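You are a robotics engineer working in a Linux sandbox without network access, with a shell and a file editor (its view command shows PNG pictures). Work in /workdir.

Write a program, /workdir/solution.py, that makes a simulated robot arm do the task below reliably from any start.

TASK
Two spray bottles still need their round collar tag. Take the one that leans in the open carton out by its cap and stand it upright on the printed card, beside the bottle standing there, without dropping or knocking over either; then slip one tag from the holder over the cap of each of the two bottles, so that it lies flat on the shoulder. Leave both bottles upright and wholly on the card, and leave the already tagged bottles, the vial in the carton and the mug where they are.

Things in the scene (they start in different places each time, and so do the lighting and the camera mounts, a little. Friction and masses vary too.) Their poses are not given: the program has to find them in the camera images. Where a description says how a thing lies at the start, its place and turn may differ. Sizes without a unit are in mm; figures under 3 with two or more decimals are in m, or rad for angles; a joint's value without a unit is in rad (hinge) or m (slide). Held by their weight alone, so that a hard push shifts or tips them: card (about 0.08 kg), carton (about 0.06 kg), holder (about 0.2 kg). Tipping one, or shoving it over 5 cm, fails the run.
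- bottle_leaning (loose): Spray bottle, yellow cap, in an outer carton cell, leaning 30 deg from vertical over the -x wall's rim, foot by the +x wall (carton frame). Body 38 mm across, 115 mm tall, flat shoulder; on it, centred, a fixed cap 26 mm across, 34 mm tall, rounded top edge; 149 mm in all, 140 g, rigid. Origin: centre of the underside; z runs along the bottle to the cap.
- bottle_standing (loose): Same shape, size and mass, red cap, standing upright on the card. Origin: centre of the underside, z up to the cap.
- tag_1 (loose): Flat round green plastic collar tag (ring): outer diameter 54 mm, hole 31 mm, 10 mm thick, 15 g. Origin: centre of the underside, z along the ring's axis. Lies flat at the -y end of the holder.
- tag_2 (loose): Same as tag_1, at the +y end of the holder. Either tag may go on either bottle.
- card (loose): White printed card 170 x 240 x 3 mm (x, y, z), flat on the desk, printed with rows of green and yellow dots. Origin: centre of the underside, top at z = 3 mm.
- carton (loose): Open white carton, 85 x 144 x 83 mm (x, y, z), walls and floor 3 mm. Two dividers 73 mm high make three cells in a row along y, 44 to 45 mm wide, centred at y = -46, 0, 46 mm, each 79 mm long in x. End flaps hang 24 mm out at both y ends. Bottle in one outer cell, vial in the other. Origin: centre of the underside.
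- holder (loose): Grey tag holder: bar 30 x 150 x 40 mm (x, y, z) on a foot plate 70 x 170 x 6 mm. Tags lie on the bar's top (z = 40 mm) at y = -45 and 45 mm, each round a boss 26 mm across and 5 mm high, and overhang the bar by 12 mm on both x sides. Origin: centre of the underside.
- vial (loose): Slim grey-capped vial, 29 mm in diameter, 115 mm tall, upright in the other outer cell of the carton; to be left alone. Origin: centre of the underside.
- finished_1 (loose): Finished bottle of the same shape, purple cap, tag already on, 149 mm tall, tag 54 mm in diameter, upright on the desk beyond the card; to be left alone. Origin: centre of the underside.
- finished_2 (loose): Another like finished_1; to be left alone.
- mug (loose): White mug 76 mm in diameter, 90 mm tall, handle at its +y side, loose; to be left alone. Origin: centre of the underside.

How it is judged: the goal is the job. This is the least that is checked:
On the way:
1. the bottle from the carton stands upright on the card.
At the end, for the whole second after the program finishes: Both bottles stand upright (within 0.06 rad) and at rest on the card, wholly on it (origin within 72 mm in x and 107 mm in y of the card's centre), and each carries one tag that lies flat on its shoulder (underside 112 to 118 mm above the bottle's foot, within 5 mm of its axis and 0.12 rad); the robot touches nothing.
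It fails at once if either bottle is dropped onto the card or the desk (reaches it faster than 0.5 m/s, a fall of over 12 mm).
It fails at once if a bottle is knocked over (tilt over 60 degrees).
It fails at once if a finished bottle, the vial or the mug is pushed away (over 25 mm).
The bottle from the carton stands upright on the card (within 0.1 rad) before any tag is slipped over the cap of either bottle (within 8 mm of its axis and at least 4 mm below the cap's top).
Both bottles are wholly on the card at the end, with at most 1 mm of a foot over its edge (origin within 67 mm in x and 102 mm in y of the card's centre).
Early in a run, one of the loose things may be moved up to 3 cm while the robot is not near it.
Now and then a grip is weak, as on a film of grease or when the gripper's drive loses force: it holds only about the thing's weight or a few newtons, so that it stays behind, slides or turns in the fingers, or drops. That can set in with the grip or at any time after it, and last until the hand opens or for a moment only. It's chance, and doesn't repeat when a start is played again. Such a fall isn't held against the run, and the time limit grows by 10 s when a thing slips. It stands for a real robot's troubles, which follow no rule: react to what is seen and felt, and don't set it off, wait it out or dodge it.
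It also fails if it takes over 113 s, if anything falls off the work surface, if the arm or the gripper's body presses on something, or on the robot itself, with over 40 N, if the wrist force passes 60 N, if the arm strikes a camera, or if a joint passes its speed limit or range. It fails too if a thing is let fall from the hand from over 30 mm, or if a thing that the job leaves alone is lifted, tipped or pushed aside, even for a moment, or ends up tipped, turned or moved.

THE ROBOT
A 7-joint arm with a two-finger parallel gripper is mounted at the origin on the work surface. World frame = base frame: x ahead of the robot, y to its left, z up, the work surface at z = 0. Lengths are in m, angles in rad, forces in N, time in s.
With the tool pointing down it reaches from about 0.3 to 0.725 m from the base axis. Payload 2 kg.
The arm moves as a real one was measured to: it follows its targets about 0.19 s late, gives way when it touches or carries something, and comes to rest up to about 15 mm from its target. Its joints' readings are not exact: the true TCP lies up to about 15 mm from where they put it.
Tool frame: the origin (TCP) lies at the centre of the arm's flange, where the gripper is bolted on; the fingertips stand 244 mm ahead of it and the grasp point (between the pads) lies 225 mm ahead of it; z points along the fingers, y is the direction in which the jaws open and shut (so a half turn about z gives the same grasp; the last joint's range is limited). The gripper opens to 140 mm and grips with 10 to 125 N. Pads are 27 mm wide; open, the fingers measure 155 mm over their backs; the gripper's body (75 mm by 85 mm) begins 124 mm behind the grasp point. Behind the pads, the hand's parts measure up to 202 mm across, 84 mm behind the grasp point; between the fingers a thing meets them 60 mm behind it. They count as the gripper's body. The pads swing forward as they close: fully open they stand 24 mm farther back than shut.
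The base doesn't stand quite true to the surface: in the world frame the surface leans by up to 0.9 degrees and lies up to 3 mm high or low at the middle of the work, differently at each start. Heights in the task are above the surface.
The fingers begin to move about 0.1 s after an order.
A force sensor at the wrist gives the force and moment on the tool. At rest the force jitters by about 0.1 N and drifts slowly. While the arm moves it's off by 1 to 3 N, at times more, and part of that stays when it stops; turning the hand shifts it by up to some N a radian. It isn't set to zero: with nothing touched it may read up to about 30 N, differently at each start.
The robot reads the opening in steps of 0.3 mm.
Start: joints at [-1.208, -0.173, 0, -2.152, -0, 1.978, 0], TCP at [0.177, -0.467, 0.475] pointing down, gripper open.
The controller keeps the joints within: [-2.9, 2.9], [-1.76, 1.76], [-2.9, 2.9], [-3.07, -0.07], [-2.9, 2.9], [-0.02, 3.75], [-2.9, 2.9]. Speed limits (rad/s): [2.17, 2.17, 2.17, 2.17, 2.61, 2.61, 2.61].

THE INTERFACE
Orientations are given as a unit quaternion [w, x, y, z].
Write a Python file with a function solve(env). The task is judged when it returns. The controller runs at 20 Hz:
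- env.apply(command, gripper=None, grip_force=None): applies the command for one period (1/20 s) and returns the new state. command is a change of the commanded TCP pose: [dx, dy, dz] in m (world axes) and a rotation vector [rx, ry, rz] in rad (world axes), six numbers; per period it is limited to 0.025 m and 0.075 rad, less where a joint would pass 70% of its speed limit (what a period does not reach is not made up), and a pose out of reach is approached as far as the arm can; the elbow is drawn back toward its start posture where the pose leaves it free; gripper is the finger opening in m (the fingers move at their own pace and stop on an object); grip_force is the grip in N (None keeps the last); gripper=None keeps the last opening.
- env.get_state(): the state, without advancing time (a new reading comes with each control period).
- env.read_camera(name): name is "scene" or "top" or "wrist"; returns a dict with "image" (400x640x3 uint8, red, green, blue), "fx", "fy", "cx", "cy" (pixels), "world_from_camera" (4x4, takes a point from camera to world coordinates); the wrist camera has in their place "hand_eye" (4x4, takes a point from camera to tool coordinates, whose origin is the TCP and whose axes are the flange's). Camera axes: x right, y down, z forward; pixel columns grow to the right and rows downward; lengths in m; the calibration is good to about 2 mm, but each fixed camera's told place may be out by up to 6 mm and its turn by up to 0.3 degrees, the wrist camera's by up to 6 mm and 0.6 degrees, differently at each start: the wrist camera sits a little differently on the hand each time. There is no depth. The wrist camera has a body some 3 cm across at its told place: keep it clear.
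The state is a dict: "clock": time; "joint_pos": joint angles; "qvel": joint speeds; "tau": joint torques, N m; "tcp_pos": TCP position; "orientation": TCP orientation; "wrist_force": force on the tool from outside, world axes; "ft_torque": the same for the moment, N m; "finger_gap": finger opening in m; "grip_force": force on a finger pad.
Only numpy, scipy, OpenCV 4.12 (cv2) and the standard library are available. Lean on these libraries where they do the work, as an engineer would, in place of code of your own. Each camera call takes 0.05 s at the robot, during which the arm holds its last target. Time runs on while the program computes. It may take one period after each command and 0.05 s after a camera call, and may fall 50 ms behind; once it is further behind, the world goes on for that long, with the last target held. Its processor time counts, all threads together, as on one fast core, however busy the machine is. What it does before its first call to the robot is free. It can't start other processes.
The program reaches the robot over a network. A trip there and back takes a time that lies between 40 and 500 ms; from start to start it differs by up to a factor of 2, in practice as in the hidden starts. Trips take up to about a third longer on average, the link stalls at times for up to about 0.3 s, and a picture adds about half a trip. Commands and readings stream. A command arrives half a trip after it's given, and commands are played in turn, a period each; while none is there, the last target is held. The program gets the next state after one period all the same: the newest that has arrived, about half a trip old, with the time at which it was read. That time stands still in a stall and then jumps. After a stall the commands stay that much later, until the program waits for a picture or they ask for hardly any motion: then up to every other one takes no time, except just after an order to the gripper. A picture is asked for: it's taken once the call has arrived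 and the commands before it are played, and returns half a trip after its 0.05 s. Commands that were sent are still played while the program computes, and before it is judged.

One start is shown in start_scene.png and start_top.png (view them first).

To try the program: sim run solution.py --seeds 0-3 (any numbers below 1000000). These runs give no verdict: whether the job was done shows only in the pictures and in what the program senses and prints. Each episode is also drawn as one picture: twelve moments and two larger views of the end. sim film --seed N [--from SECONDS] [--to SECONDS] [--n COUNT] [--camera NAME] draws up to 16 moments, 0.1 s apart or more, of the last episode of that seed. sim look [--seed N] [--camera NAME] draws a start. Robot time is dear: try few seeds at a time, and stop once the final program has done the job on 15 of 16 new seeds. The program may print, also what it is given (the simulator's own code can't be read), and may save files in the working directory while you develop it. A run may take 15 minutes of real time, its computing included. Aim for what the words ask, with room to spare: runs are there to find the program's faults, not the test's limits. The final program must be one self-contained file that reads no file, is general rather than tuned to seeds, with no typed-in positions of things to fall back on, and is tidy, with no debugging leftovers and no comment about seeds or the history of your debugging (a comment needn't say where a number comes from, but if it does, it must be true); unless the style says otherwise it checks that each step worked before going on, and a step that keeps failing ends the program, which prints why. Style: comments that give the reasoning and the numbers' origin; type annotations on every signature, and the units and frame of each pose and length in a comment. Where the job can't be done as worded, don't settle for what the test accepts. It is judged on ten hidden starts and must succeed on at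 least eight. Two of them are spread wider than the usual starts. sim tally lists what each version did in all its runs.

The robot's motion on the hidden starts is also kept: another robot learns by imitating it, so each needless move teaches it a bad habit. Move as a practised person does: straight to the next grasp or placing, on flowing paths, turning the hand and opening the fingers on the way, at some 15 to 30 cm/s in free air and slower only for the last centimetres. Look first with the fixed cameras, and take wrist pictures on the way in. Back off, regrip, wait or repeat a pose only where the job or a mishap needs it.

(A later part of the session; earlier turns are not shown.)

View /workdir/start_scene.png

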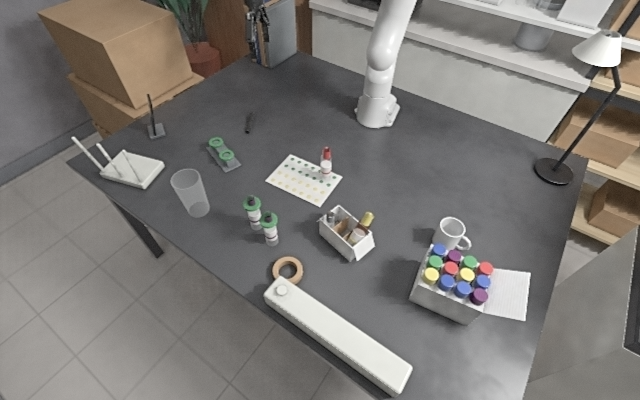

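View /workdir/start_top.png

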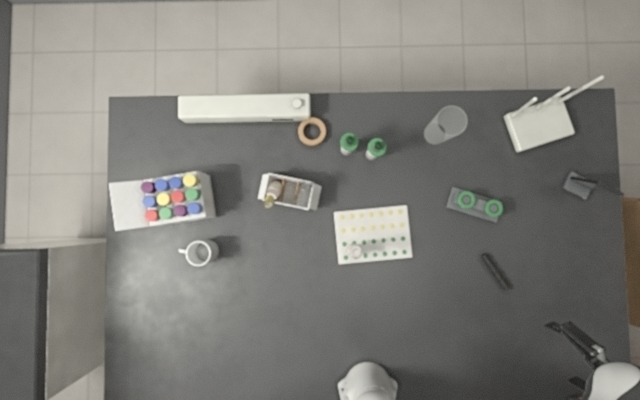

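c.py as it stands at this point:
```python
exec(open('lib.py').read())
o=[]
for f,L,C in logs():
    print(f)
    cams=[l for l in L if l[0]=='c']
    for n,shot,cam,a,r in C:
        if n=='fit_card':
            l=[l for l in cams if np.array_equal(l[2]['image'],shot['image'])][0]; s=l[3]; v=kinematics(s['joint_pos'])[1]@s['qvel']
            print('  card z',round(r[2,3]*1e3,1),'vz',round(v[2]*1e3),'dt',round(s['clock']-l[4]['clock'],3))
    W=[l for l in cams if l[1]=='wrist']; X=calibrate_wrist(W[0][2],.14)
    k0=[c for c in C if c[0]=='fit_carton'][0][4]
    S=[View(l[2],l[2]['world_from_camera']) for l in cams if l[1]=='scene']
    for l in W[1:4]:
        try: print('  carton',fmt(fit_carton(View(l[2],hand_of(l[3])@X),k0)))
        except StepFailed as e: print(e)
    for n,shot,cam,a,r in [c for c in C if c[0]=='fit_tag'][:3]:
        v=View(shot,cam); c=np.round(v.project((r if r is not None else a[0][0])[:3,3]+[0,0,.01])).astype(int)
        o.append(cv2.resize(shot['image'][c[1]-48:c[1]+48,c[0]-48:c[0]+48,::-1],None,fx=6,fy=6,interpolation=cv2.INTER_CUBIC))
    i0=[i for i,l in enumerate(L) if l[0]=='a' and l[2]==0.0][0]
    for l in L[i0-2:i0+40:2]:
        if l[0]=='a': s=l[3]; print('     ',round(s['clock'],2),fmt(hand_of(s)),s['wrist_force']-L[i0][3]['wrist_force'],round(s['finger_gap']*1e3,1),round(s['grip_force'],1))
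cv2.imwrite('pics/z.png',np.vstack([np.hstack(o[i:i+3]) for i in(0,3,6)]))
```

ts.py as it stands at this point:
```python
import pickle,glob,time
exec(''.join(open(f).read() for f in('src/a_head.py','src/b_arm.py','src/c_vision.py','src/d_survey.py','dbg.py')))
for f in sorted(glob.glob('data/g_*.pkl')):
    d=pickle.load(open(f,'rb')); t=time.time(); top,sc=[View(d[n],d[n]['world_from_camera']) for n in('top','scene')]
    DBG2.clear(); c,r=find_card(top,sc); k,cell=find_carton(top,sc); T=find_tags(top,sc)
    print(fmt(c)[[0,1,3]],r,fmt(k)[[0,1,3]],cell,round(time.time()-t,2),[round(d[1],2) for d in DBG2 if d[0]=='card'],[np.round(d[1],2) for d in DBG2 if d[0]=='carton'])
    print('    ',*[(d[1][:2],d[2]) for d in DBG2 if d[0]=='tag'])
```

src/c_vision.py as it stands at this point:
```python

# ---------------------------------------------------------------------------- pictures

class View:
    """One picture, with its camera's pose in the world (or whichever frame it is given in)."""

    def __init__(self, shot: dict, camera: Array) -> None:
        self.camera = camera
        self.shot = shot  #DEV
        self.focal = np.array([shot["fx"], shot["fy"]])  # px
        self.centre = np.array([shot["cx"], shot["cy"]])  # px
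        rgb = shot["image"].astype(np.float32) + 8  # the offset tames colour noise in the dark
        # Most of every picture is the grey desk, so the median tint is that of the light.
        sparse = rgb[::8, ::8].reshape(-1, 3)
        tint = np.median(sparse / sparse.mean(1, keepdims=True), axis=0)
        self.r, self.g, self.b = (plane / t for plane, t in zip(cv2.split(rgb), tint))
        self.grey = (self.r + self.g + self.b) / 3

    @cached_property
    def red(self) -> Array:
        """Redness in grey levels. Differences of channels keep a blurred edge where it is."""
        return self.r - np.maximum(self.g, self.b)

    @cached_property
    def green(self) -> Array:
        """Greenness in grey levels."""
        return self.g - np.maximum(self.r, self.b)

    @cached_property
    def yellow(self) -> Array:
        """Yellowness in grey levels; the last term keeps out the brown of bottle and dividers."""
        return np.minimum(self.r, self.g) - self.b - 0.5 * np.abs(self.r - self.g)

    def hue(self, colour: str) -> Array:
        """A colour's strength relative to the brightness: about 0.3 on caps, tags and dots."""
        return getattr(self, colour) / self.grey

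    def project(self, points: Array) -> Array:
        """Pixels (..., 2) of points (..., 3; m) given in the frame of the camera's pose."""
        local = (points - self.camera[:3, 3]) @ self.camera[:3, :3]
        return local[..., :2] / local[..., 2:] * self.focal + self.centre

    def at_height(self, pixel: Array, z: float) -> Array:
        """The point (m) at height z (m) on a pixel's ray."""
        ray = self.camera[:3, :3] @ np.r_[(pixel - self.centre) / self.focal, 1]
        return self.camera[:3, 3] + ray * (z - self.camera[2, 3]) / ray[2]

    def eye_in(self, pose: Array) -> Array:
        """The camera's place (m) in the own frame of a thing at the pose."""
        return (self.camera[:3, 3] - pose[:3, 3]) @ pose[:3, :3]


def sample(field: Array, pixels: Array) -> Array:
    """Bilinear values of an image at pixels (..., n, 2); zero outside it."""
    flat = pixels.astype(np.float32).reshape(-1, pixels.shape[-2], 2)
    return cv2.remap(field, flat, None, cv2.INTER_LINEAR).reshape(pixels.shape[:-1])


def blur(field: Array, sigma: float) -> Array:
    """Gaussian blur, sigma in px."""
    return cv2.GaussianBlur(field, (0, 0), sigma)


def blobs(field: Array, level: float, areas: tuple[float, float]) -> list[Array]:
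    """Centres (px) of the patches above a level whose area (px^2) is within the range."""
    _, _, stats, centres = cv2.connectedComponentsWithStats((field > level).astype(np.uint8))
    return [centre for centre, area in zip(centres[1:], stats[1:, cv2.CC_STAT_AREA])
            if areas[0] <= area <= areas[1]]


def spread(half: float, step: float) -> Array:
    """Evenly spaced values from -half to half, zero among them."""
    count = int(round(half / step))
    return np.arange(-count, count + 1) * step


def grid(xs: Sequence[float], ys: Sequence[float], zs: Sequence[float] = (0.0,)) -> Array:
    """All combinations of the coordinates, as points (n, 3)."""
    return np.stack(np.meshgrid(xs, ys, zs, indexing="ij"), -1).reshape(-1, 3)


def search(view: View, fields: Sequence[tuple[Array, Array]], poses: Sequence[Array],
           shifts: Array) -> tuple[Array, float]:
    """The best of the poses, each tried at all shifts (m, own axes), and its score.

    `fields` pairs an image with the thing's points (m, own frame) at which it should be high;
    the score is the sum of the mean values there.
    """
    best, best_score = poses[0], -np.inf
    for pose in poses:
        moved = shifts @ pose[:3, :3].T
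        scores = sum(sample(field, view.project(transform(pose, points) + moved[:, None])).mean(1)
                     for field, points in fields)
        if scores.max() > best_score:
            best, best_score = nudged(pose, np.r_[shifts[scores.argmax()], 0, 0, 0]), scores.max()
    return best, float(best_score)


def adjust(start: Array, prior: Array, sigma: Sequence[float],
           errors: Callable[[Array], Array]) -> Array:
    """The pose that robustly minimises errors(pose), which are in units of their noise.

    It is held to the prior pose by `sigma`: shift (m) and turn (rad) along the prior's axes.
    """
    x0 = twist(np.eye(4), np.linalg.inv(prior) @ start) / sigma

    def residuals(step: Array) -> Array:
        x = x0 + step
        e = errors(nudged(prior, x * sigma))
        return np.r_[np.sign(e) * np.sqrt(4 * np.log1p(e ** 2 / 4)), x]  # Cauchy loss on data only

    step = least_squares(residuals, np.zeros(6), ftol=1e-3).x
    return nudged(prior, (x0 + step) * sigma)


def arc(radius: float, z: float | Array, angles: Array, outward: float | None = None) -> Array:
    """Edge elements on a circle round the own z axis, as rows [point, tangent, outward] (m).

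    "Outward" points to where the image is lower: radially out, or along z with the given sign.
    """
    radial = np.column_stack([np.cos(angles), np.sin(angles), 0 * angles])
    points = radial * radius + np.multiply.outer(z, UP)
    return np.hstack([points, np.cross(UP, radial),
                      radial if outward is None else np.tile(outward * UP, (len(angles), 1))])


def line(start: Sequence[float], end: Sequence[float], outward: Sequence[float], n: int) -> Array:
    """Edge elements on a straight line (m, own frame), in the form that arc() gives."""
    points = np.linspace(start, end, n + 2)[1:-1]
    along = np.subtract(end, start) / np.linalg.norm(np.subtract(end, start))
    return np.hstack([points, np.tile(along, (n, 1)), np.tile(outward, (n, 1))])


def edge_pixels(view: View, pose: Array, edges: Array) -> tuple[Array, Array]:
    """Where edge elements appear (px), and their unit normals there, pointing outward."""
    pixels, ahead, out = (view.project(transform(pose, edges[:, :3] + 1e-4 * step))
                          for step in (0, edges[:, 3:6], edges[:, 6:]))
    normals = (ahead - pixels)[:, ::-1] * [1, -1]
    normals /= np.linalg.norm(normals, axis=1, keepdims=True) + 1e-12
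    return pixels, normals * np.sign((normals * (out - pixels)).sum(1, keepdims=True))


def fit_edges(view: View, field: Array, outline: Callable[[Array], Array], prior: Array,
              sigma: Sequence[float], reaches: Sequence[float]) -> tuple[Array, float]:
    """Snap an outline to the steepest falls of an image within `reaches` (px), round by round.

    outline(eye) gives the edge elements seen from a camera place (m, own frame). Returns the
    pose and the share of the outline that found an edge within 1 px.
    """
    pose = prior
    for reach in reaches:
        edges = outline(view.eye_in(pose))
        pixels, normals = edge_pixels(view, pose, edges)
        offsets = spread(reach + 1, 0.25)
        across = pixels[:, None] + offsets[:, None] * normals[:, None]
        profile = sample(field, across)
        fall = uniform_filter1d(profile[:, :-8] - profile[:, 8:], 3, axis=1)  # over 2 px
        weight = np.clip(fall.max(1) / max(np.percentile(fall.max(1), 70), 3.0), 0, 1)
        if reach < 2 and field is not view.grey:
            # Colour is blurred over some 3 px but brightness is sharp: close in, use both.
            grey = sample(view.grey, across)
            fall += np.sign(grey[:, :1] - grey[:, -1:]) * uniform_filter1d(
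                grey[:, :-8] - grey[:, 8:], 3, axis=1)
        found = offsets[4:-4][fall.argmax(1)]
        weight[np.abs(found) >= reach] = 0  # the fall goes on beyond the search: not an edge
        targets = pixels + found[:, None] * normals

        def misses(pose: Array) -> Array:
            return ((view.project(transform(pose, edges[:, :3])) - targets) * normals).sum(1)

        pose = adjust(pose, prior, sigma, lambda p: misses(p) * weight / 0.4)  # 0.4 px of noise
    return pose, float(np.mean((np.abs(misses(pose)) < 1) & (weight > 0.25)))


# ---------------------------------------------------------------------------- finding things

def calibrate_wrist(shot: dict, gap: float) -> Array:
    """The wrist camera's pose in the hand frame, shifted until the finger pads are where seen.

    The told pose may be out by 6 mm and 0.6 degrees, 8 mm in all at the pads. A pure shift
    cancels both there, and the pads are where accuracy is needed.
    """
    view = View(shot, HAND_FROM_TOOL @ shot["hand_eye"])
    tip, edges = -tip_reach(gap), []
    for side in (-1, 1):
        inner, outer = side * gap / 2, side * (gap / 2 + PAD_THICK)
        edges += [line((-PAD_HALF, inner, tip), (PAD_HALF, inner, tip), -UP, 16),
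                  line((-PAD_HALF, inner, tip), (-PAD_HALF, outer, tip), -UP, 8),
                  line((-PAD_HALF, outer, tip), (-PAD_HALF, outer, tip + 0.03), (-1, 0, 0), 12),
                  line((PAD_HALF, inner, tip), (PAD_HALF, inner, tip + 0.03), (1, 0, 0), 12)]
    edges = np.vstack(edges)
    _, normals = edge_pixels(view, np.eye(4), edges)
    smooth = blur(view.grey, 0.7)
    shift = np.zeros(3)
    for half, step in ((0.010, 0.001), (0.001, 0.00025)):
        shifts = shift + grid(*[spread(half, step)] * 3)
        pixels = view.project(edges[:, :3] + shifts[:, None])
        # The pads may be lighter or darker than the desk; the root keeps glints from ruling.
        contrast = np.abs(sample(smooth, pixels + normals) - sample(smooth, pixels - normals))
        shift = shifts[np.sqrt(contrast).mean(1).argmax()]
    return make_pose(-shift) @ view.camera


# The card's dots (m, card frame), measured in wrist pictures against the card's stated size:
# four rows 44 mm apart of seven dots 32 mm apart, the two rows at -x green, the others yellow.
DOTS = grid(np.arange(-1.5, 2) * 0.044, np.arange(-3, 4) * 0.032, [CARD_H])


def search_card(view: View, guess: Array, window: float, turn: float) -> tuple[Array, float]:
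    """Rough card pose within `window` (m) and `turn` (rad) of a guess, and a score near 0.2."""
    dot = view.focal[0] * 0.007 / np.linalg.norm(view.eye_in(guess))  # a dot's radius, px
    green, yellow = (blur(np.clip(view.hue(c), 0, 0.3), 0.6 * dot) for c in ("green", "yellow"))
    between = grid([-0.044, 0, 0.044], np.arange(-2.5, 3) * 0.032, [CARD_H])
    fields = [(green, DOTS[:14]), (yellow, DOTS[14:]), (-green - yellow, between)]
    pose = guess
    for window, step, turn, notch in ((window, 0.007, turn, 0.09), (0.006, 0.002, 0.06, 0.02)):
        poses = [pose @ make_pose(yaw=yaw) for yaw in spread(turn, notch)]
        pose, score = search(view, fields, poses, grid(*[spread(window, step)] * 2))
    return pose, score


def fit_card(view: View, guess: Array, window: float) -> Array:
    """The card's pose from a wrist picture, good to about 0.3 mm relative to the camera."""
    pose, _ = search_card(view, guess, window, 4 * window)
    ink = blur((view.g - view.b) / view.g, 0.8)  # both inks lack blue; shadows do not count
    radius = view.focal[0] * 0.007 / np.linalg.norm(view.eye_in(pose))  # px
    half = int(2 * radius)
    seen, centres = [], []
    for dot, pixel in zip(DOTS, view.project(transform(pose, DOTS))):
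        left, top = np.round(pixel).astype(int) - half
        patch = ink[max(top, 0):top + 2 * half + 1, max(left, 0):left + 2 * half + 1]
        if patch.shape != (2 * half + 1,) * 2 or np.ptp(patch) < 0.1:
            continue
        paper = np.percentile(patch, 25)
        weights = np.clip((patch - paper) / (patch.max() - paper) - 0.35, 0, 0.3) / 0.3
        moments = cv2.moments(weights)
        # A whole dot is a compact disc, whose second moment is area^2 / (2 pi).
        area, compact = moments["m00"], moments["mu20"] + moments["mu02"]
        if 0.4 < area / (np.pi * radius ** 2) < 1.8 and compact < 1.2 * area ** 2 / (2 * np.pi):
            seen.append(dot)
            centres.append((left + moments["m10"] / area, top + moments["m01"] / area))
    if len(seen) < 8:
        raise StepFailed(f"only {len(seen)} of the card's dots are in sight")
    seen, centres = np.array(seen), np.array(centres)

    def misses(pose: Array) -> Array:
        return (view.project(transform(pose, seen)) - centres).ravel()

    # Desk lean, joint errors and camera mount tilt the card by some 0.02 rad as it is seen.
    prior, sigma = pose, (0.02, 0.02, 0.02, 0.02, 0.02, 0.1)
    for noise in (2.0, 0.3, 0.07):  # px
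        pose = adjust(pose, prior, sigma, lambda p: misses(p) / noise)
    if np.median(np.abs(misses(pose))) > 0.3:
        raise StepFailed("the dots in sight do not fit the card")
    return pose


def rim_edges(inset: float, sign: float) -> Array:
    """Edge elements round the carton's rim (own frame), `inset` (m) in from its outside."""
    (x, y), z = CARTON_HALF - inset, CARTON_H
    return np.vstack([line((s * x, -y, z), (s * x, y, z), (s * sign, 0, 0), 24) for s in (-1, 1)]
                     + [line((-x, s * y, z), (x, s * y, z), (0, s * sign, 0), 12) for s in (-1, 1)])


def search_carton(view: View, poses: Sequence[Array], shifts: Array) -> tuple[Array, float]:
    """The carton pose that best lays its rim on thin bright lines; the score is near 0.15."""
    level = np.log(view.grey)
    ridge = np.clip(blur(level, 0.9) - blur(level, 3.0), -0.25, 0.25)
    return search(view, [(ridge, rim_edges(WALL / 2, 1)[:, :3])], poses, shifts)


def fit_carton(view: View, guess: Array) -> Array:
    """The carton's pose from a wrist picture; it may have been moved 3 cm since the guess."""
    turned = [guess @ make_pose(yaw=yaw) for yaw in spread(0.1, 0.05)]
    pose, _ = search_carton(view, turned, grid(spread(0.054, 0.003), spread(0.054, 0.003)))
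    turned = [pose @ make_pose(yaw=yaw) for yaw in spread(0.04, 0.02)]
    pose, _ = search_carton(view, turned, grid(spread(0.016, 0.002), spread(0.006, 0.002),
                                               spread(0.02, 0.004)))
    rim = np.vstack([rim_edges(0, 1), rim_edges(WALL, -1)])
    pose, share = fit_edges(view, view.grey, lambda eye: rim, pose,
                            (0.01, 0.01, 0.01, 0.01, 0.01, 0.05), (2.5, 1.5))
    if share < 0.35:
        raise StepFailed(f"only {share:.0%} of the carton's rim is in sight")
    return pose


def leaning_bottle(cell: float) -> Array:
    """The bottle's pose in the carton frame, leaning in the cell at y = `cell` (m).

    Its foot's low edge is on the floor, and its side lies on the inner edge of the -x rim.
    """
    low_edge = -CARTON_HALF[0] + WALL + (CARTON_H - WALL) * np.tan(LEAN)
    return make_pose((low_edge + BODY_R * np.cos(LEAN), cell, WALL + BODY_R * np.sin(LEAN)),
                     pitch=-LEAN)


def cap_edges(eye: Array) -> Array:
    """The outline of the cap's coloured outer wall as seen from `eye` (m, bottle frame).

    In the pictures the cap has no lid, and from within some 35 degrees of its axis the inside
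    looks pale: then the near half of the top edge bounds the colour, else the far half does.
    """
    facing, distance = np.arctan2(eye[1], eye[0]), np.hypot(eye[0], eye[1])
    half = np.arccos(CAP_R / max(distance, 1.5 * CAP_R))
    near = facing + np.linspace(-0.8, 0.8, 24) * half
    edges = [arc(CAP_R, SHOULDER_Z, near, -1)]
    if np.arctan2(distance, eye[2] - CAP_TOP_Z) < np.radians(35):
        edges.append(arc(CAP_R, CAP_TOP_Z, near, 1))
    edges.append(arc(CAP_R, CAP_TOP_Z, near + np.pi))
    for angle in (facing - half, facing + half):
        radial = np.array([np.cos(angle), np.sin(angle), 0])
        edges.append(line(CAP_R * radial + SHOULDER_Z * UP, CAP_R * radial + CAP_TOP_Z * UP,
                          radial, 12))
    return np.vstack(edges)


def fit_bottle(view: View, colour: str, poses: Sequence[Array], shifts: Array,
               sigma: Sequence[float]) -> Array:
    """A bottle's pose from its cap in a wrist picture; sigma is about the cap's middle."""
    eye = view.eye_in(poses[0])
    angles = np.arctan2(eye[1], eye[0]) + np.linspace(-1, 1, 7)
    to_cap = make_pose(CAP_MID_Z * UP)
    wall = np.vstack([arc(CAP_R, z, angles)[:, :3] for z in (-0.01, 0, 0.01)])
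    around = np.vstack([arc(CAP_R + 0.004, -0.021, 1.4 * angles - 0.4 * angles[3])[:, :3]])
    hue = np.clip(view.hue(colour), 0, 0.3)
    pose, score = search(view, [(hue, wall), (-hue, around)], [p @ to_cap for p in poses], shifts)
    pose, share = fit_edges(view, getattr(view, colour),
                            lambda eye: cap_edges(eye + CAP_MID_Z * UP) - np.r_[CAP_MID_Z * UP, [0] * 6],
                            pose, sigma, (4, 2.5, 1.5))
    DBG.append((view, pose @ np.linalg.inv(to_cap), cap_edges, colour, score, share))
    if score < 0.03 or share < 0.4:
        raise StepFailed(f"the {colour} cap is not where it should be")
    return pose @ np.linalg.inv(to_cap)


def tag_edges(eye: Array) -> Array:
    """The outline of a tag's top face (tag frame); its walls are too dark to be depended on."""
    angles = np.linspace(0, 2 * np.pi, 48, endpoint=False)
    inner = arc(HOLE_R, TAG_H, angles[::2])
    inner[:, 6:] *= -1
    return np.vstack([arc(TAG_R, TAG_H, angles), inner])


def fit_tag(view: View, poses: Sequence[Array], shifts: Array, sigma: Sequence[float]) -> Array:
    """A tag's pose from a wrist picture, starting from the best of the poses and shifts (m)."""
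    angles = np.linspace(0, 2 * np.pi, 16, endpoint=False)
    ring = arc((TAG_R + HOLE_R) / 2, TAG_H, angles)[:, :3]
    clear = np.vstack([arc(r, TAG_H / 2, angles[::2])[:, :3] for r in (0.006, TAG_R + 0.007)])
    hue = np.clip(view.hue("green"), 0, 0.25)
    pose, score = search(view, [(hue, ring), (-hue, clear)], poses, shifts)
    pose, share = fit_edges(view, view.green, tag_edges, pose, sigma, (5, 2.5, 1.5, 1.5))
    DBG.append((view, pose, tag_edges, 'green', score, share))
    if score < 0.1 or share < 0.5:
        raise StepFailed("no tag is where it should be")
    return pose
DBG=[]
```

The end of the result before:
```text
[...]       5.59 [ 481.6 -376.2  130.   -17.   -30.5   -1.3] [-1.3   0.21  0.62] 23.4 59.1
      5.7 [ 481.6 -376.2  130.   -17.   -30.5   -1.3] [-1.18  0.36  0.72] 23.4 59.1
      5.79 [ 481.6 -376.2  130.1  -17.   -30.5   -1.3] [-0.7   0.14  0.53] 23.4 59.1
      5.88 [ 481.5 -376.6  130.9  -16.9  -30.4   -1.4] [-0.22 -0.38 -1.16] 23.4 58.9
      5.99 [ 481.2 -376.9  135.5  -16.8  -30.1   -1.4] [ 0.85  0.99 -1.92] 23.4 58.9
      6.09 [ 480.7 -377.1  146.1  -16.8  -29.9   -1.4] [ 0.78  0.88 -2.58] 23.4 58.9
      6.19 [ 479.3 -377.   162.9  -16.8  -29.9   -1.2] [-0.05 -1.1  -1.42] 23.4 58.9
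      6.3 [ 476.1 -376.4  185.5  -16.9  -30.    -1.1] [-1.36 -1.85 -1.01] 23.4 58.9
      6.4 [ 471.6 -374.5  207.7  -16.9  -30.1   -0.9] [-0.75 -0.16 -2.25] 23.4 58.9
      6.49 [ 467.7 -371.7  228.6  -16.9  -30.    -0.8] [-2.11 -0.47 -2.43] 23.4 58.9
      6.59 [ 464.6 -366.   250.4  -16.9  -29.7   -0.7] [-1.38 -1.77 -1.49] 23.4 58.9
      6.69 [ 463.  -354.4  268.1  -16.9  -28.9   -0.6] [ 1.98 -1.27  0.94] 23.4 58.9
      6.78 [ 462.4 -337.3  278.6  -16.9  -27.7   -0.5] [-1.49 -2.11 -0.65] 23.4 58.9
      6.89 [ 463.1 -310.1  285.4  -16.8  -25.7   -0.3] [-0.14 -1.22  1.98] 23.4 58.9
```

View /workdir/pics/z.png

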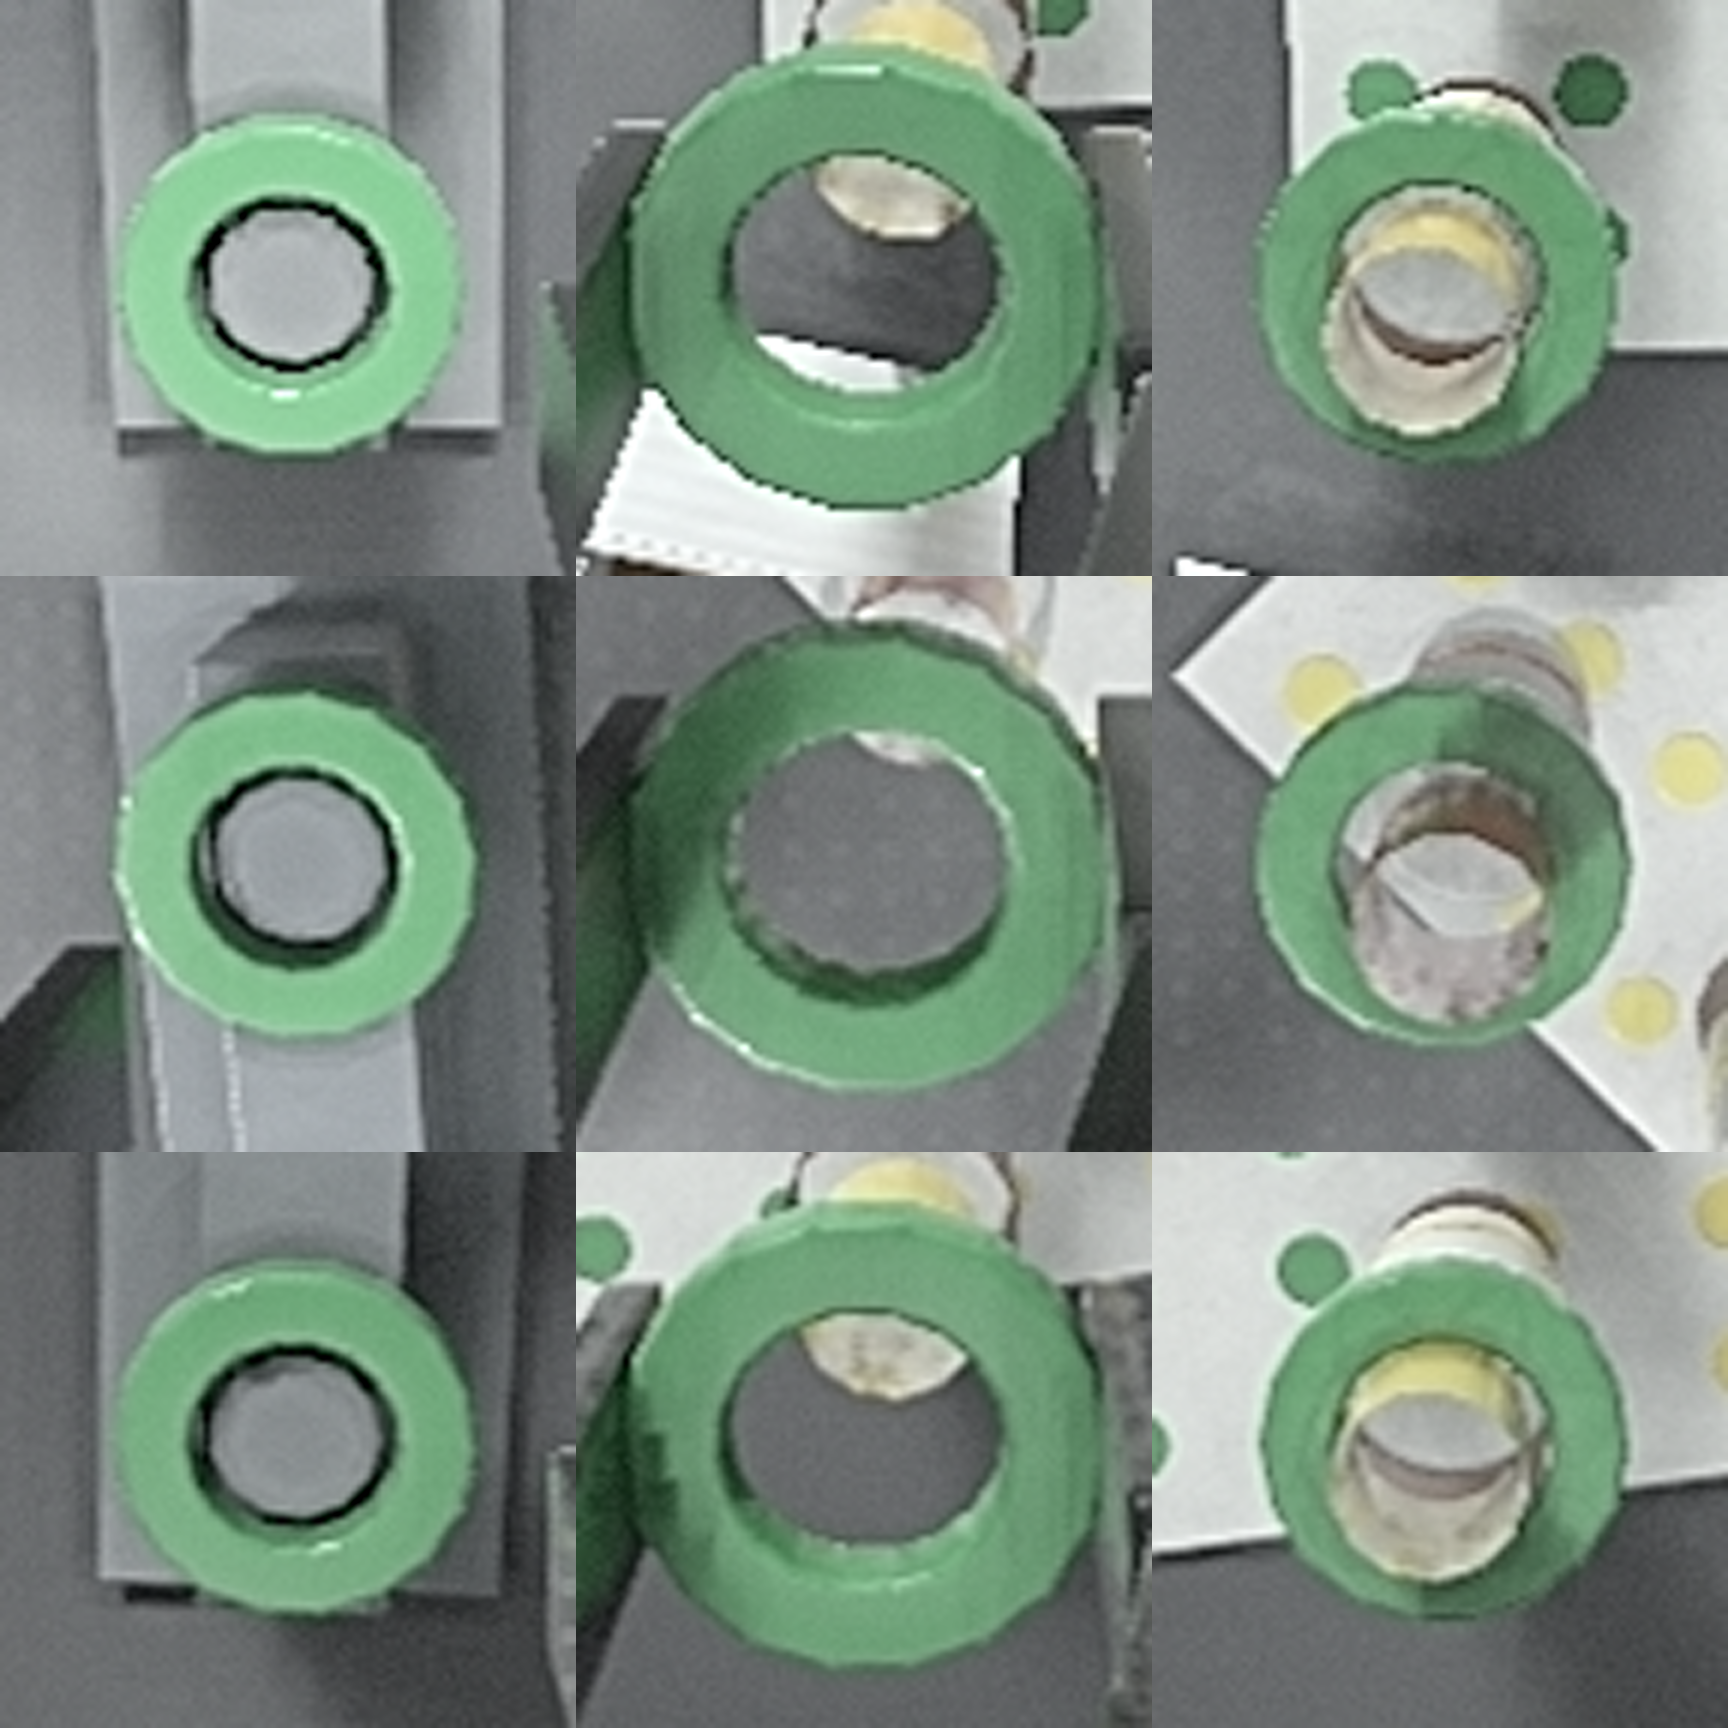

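```bash
cd /workdir; python3 - <<'E'
s=open('src/c_vision.py').read()
a=s.index('def tag_edges'); b=s.index('DBG=[]')
s=s[:a]+'''def tag_edges(eye: Array, open_hole: bool) -> Array:
    """A tag's silhouette from `eye` (m, tag frame); a boss or cap spoils the hole's far half."""
    angles = np.linspace(0, 2 * np.pi, 48, endpoint=False)
    toward = np.cos(angles) * eye[0] + np.sin(angles) * eye[1]
    # Where a wall faces the camera the green reaches down to the underside. The ring is a
    # bevelled polygon, so its mean outline lies a little inside the stated size.
    outer = arc(TAG_R - DR[0], np.where(toward > TAG_R, DR[2], TAG_H - DR[2]), angles)
    inner = arc(HOLE_R + DR[1], np.where(toward < HOLE_R, DR[2], TAG_H - DR[2]), angles)
    inner[:, 6:] *= -1
    return np.vstack([outer, inner if open_hole else inner[toward > 0]])


def fit_tag(view: View, poses: Sequence[Array], shifts: Array, sigma: Sequence[float],
            open_hole: bool = False) -> Array:
    """A tag's pose from a wrist picture, starting from the best of the poses and shifts (m)."""
    angles = np.linspace(0, 2 * np.pi, 16, endpoint=False)
    ring = np.vstack([arc(r, TAG_H / 2, angles)[:, :3] for r in (HOLE_R + 0.002, TAG_R - 0.002)])
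    clear = np.vstack([arc(r, TAG_H / 2, angles)[:, :3] for r in (HOLE_R - 0.005, TAG_R + 0.004)])
    hue = np.clip(view.hue("green"), 0, 0.25)
    pose, score = search(view, [(hue, ring), (-hue, clear)], poses, shifts)
    pose, share = fit_edges(view, 150 * hue, lambda eye: tag_edges(eye, open_hole), pose, sigma,
                            (5, 2.5, 1.5, 1.5))
    DBG.append((view, pose, lambda eye: tag_edges(eye, open_hole), 'green', score, share))
    if score < 0.1 or share < 0.4:
        raise StepFailed("no tag is where it should be")
    return pose
DR=[.0003,0,.0005]
'''+s[b:]
open('src/c_vision.py','w').write(s)
E
cat > c.py <<'E'
exec(open('lib.py').read())
from scipy.interpolate import CubicHermiteSpline
LG=list(logs())
for back in (0,.1,.15,.2,'a','b'):
  out=[]
  for f,L,C in LG:
    cams=[l for l in L if l[0]=='c']; z=[]
    for n,shot,cam,a,r in C:
        if n=='fit_card':
            l=[l for l in cams if np.array_equal(l[2]['image'],shot['image'])][0]; s0,s1=l[4],l[3]; dt=s1['clock']-s0['clock']
            b={'a':.05+(dt-.05)/3,'b':dt/2}.get(back,back)
            q=CubicHermiteSpline([0,dt],[s0['joint_pos'],s1['joint_pos']],[s0['qvel'],s1['qvel']])(dt-b)
            z.append((kinematics(q)[0]@np.linalg.inv(kinematics(s1['joint_pos'])[0])@r)[2,3]*1e3)
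    out.append(np.round(z,1))
  print(back,*out)
for f,L,C in LG:
    cams=[l for l in L if l[0]=='c']; card=None
    for k,(n,shot,cam,a,r) in enumerate(C):
        if n=='fit_card': card=r
        if n=='fit_tag':
            h=hand_of([l for l in cams if np.array_equal(l[2]['image'],shot['image'])][0][3]); kind='held' if a[2][1]<.002 else 'seat' if a[2][2]>.018 else 'holder'
            p=fit_tag(View(shot,cam),*a,kind=='held')
            print(kind,fmt(np.linalg.inv({'held':h,'seat':a[0][0],'holder':np.eye(4)}[kind])@p),np.round(DBG[-1][-2:],2))
sheet(DBG)
E
python3 c.py; sim film --seed 2 --from 4.4 --to 7.2 --n 12 --camera wrist
```

View /workdir/pics/z.png

```text
0 [-4.3  3.9 -6.1  2.1] [ 0.9 12.5 -3.2  7.3 -1.   8.4] [ 0.8 11.2 -0.9  8.5  0.6  9.5]
0.1 [-3.9  0.1 -4.3 -1.3] [ 1.9  7.  -0.4  3.6  1.1  5.1] [1.5 4.3 1.8 3.3 3.3 4.9]
0.15 [-2.7 -3.8 -2.6 -4.9] [ 3.5  2.2  1.9 -0.2  3.3  1.6] [ 3.3 -1.1  4.  -1.4  5.6  0.6]
0.2 [-0.5 -8.7 -0.7 -9.6] [ 6.2 -3.6  4.6 -5.   5.8 -3.1] [ 6.3 -7.4  6.7 -7.1  8.2 -4.8]
a [-1.8 -7.9 -0.3 -6.4] [ 4.4  0.4  3.1 -1.7  4.1  0.4] [ 2.9 -1.7  3.9 -7.1  8.6  1.7]
b [ -0.  -13.    2.2  -9.6] [ 6.4 -3.6  5.1 -5.   5.8 -2.6] [  3.9  -5.2   5.1 -13.4  11.7  -0.2]
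holder [509.6 116.1  37.   -6.1  -0.7  -0.8] [0.22 0.69]
held [-1.3 -0.5 -4.7  0.  -3.3 -0.4] [0.22 0.76]
seat [ 0.3 -0.1 -5.2  0.  -0.9 -0.6] [0.2  0.88]
holder [520.1 205.5  31.5  -6.3  -0.6  -0.4] [0.23 0.83]
held [-1.6 -0.7 -3.8  0.  -1.9 -0.4] [0.19 0.66]
holder [652.7 171.5  35.8   6.1  -0.8  -1.1] [0.24 0.74]
held [ 0.1 -0.2 -3.6 -0.  -3.7  0.1] [0.22 0.69]
seat [ 2.7 -1.4 -3.7 -0.  -5.3  1. ] [0.19 0.86]
holder [684.8 260.   22.9   6.1  -0.8  -1. ] [0.23 0.57]
held [ 0.4 -0.2 -1.9  0.  -4.6 -0.9] [0.21 0.73]
seat [ 2.9  0.1 -4.7 -0.2 -5.7  3.1] [0.2  0.92]
holder [631.6 189.3  39.1  -6.7  -0.9  -1. ] [0.23 0.6 ]
held [-0.7  0.2 -5.4 -0.  -1.7 -1.1] [0.22 0.78]
seat [ 0.5 -2.9 -4.   0.  -1.5 -0.9] [0.2  0.94]
holder [657.7 276.7  39.3  -6.8  -0.7  -0.4] [0.24 0.97]
held [-0.9  0.3 -7.2  0.  -3.2 -0.4] [0.19 0.61]
seat [ 0.4 -3.4 -5.2  0.  -0.4 -9. ] [0.2  0.82]
picture: /workdir/pics/part_0_2.png
```

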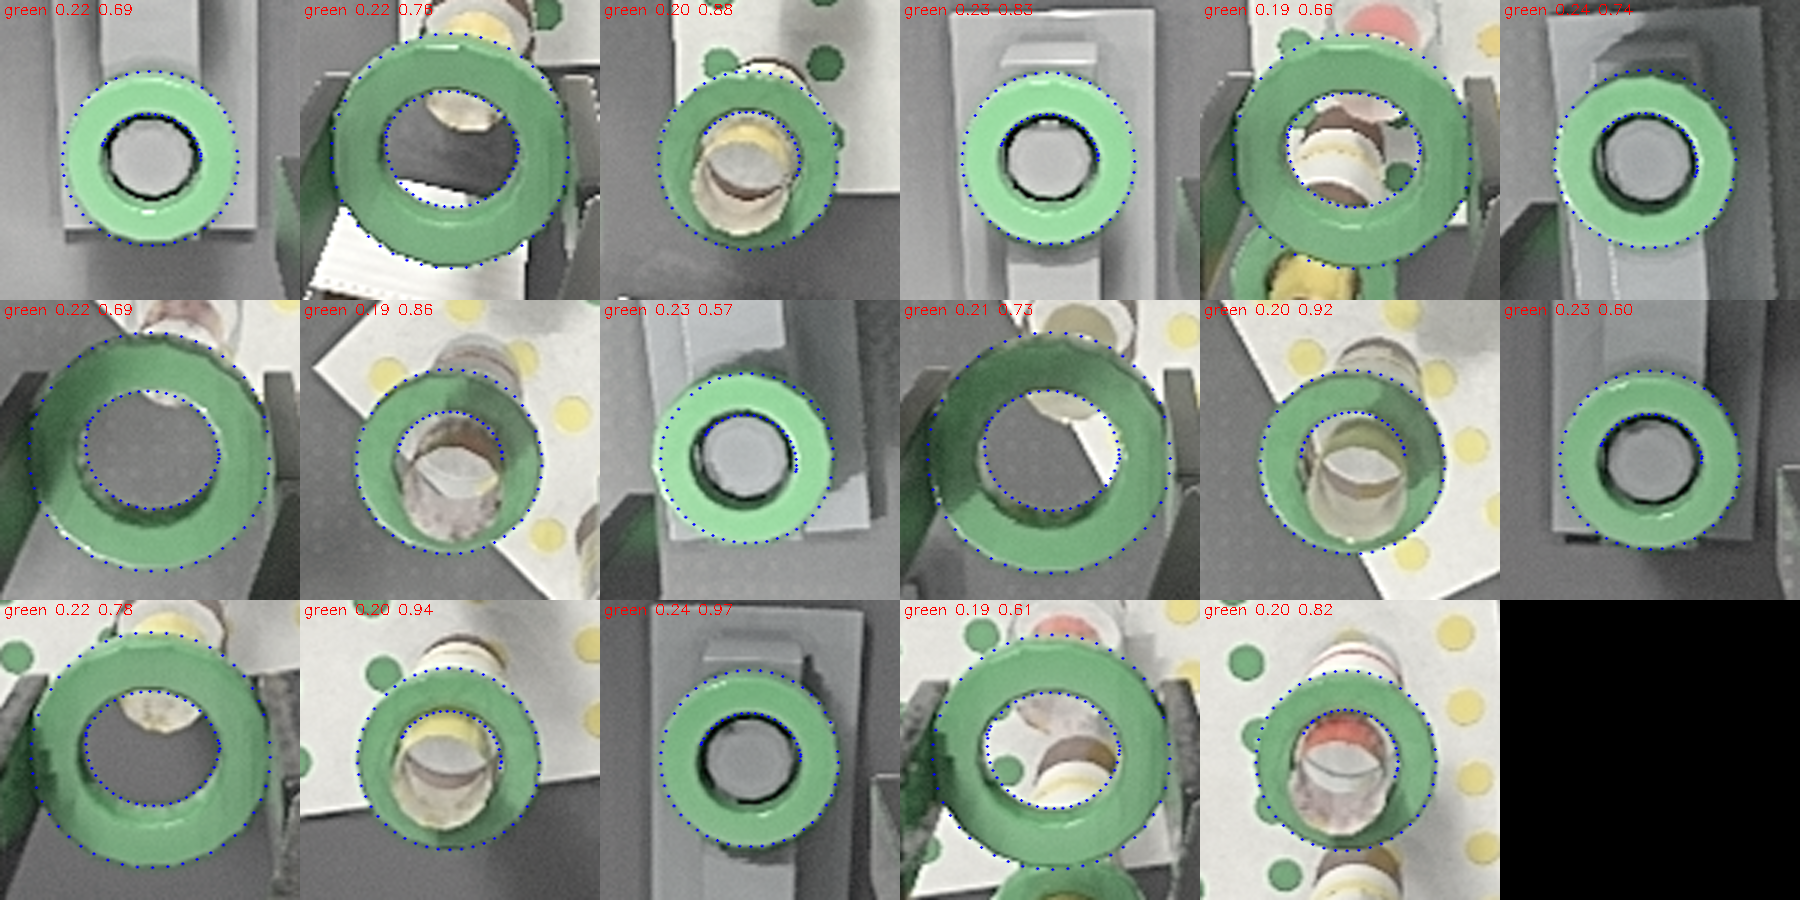

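View /workdir/pics/part_0_2.png

```bash
cd /workdir; cat > c.py <<'E'
exec(open('lib.py').read())
items=[]
for f,L,C in logs():
    cams=[l for l in L if l[0]=='c']
    for k,(n,shot,cam,a,r) in enumerate(C):
        if n=='fit_tag':
            h=hand_of([l for l in cams if np.array_equal(l[2]['image'],shot['image'])][0][3]); kind='held' if a[2][1]<.002 else 'seat' if a[2][2]>.018 else 'holder'
            v=View(shot,cam); items.append((kind,v,fit_tag(v,*a,kind=='held'),a,h))
def edges(eye,amb,dr):
    an=np.linspace(0,2*np.pi,48,endpoint=False); t=np.cos(an)*eye[0]+np.sin(an)*eye[1]
    o=arc(TAG_R-dr[0],np.where(t>TAG_R,dr[2],TAG_H-dr[2]),an); i=arc(HOLE_R+dr[1],np.where(t<HOLE_R,dr[2],TAG_H-dr[2]),an); i[:,6:]*=-1
    return np.vstack([o if amb[0] else o[t<TAG_R+.01],i if amb[1] else i[t>0]])
for fld in('green','mix','hue'):
 for amb in((0,0),(1,0),(1,1)):
  for dr in((.0003,0,.0005),(.0007,-.0003,.0005)):
    R={'held':[],'seat':[],'holder':[]}
    for kind,v,p0,a,h in items:
        if amb[1] and kind!='held': continue
        F={'green':v.green,'hue':150*np.clip(v.hue('green'),0,.25),'mix':12*v.green/np.sqrt(v.grey)}[fld]
        pr=a[0][0].copy(); pr[:3,3]=p0[:3,3]
        p,sh=fit_edges(v,F,lambda e:edges(e,amb,dr),pr,a[2][:3]+((.01,.03,.01) if kind=='held' else (.01,.01,.01)),(4,2.5,1.5,1.5))
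        R[kind].append(np.r_[fmt(np.linalg.inv({'held':h,'seat':a[0][0],'holder':np.eye(4)}[kind])@p),sh])
    H,S,O=[np.array(R[k]) for k in R]
    print(fld,amb,dr[0],'held x',H[:,0],'z',H[:,2],'pit',H[:,4],round(H[:,6].mean(),2))
    if len(S): print('        seat z',S[:,2],'holder z',O[:,2],S[:,6].mean().round(2),O[:,6].mean().round(2))
E
python3 c.py
```

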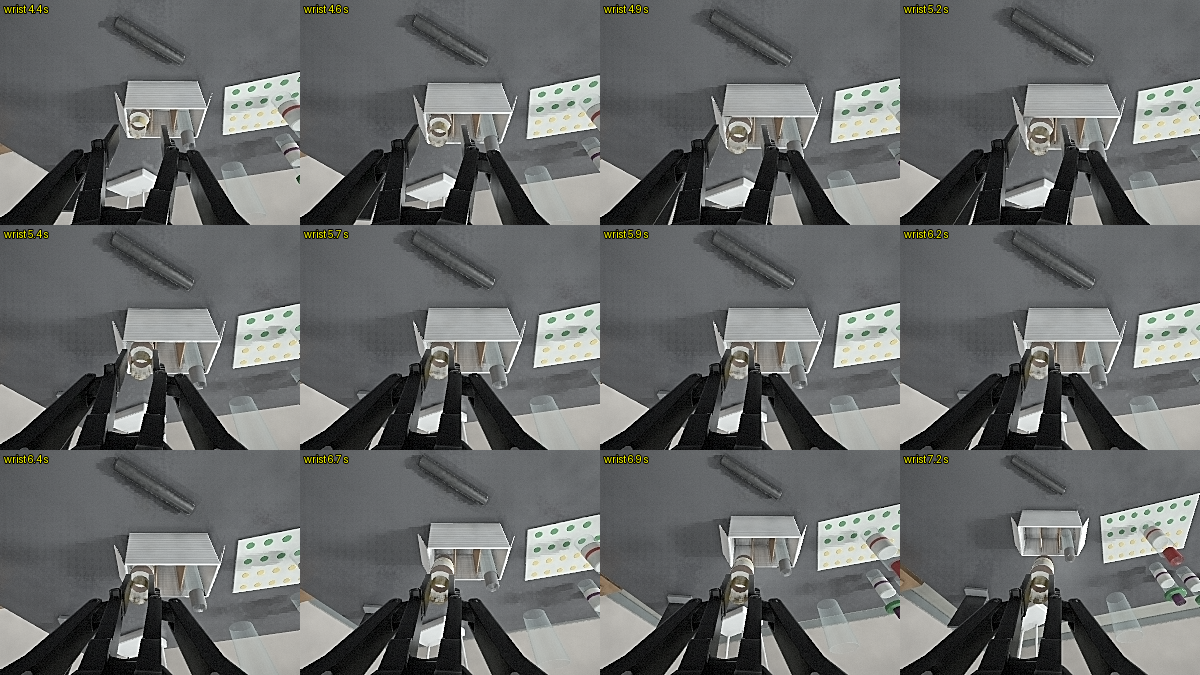

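```text
green (0, 0) 0.0003 held x [-2.5 -2.9 -0.9 -1.1 -3.1 -2.5] z [-3.  -2.2 -2.3  0.4 -1.7 -4.8] pit [-1.3  0.5 -1.5 -1.7  1.9  0.3] 0.75
        seat z [-5.3 -0.8 -0.7 -4.1 -3.1] holder z [30.  29.6 35.4 33.6 36.3 39.6] 0.87 0.9
green (0, 0) 0.0007 held x [-3.5 -4.2 -2.1 -2.7 -4.2 -3.7] z [-0.4  0.9  0.6  3.9  0.9 -2. ] pit [-1.9  0.4 -1.7 -1.5  1.4  0.1] 0.75
        seat z [-0.8  3.1  3.2  0.3  1.4] holder z [34.6 34.4 39.5 38.1 40.6 44.2] 0.86 0.9
green (1, 0) 0.0003 held x [-1.5 -1.9 -0.2  0.4 -0.8 -1.2] z [-4.7 -3.8 -3.6 -2.5 -6.  -7.1] pit [-2.6 -0.5 -2.4 -3.9 -0.5 -1.8] 0.73
        seat z [-5.6 -2.  -3.3 -4.7 -4.1] holder z [29.4 30.3 34.5 32.6 35.5 39.8] 0.86 0.81
green (1, 0) 0.0007 held x [-2.6 -3.1 -1.3 -0.7 -1.7 -2.5] z [-2.  -0.9 -0.9  0.2 -3.7 -4.1] pit [-3.  -0.9 -2.6 -4.4 -1.2 -1.9] 0.72
        seat z [-1.1  2.1  0.5 -0.5 -0.2] holder z [33.6 34.3 39.2 36.6 39.4 43.9] 0.85 0.82
green (1, 1) 0.0003 held x [-1.4 -1.8  0.1  0.8 -0.6 -1.1] z [-4.6 -3.4 -3.8 -3.  -5.8 -6.6] pit [-3.3 -1.8 -3.2 -4.9 -2.  -3. ] 0.73
green (1, 1) 0.0007 held x [-2.5 -2.9 -0.8 -0.5 -1.5 -2.1] z [-1.9 -0.6 -1.5  0.  -3.4 -3.9] pit [-3.9 -2.2 -4.2 -5.3 -2.7 -3.8] 0.72
mix (0, 0) 0.0003 held x [-1.3 -2.6 -0.7 -1.5 -2.6 -2.4] z [-5.2 -2.5 -2.5  1.3 -2.6 -5.1] pit [-2.9  0.2 -1.9 -1.2  1.4  0.1] 0.78
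        seat z [-5.  -1.1 -0.9 -3.8 -1.5] holder z [30.7 31.  28.9 25.8 37.  39.6] 0.89 0.71
mix (0, 0) 0.0007 held x [-2.4 -3.9 -2.2 -2.6 -3.7 -3.6] z [-2.6  0.4  0.8  3.9 -0.  -2.3] pit [-3.4  0.  -1.9 -1.6  0.9 -0.1] 0.78
        seat z [-0.5  3.   3.2  0.6  2.6] holder z [35.6 35.7 33.2 30.3 41.2 43.9] 0.88 0.75
mix (1, 0) 0.0003 held x [-1.3 -1.6 -0.2  0.3 -0.7 -1.2] z [-5.1 -4.3 -3.4 -2.2 -6.2 -7.2] pit [-2.8 -1.  -2.3 -3.7 -0.8 -1.5] 0.74
        seat z [-5.4 -2.3 -3.4 -4.2 -4.4] holder z [29.6 31.4 34.6 33.1 35.9 39.6] 0.86 0.83
mix (1, 0) 0.0007 held x [-2.5 -2.8 -1.3 -0.9 -1.8 -2.3] z [-2.2 -1.5 -0.8  0.5 -3.6 -4.5] pit [-3.1 -1.5 -2.7 -4.  -1.1 -2. ] 0.74
        seat z [-1.3  1.7  0.4 -0.1 -0.6] holder z [34.4 36.1 38.9 37.6 40.3 43.7] 0.85 0.83
mix (1, 1) 0.0003 held x [-1.3 -1.7  0.2  0.5 -0.8 -0.6] z [-4.9 -3.6 -3.9 -2.3 -5.1 -7.7] pit [-3.5 -1.8 -3.7 -4.7 -1.8 -3.4] 0.74
mix (1, 1) 0.0007 held x [-2.3 -3.  -0.9 -0.6 -1.7 -1.8] z [-2.3 -0.4 -1.1  0.4 -2.8 -4.8] pit [-4.3 -2.4 -4.6 -5.3 -2.6 -4. ] 0.72
hue (0, 0) 0.0003 held x [-1.6 -3.1 -1.2 -1.6 -2.5 -2.5] z [-4.5 -1.7 -1.5  1.4 -2.8 -5. ] pit [-2.3  0.7 -1.3 -1.1  0.9  0.4] 0.73
        seat z [-4.6 -1.2 -1.1 -3.6  0.6] holder z [26.7 26.9 26.6 19.  31.3 33.5] 0.89 0.57
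hue (0, 0) 0.0007 held x [-3.2 -4.2 -2.4 -2.8 -3.6 -3.7] z [-1.   1.   1.2  4.2 -0.  -2. ] pit [-2.2  0.3 -1.6 -1.5  0.7  0.2] 0.73
        seat z [-0.4  2.8  3.   0.8  5.2] holder z [32.2 41.2 30.9 23.5 36.  37.5] 0.9 0.56
hue (1, 0) 0.0003 held x [-1.4 -1.5 -0.1  0.1 -0.6 -1.3] z [-5.  -4.4 -3.5 -1.9 -6.3 -7. ] pit [-2.9 -1.1 -2.5 -3.6 -1.  -1.5] 0.7
        seat z [-5.  -2.8 -3.6 -3.7 -4.4] holder z [37.1 31.3 35.9 21.9 36.9 39.6] 0.84 0.79
hue (1, 0) 0.0007 held x [-2.5 -2.7 -1.1 -1.  -1.7 -2.4] z [-2.3 -1.8 -1.2  0.9 -3.5 -4.2] pit [-3.1 -1.5 -3.2 -3.9 -1.4 -1.8] 0.69
        seat z [-1.   1.   0.3  0.3 -0.4] holder z [41.1 35.9 40.2 26.9 41.7 43.6] 0.84 0.76
hue (1, 1) 0.0003 held x [-1.4 -1.8 -0.2  0.  -0.8 -0.9] z [-4.7 -3.3 -2.8 -1.1 -5.2 -7.2] pit [-3.4 -1.9 -2.9 -4.2 -1.7 -3.2] 0.7
hue (1, 1) 0.0007 held x [-2.4 -3.  -0.9 -1.  -1.8 -1.8] z [-1.9 -0.3 -1.1  1.3 -2.7 -4.7] pit [-3.9 -2.2 -4.4 -5.  -2.3 -3.9] 0.69
```

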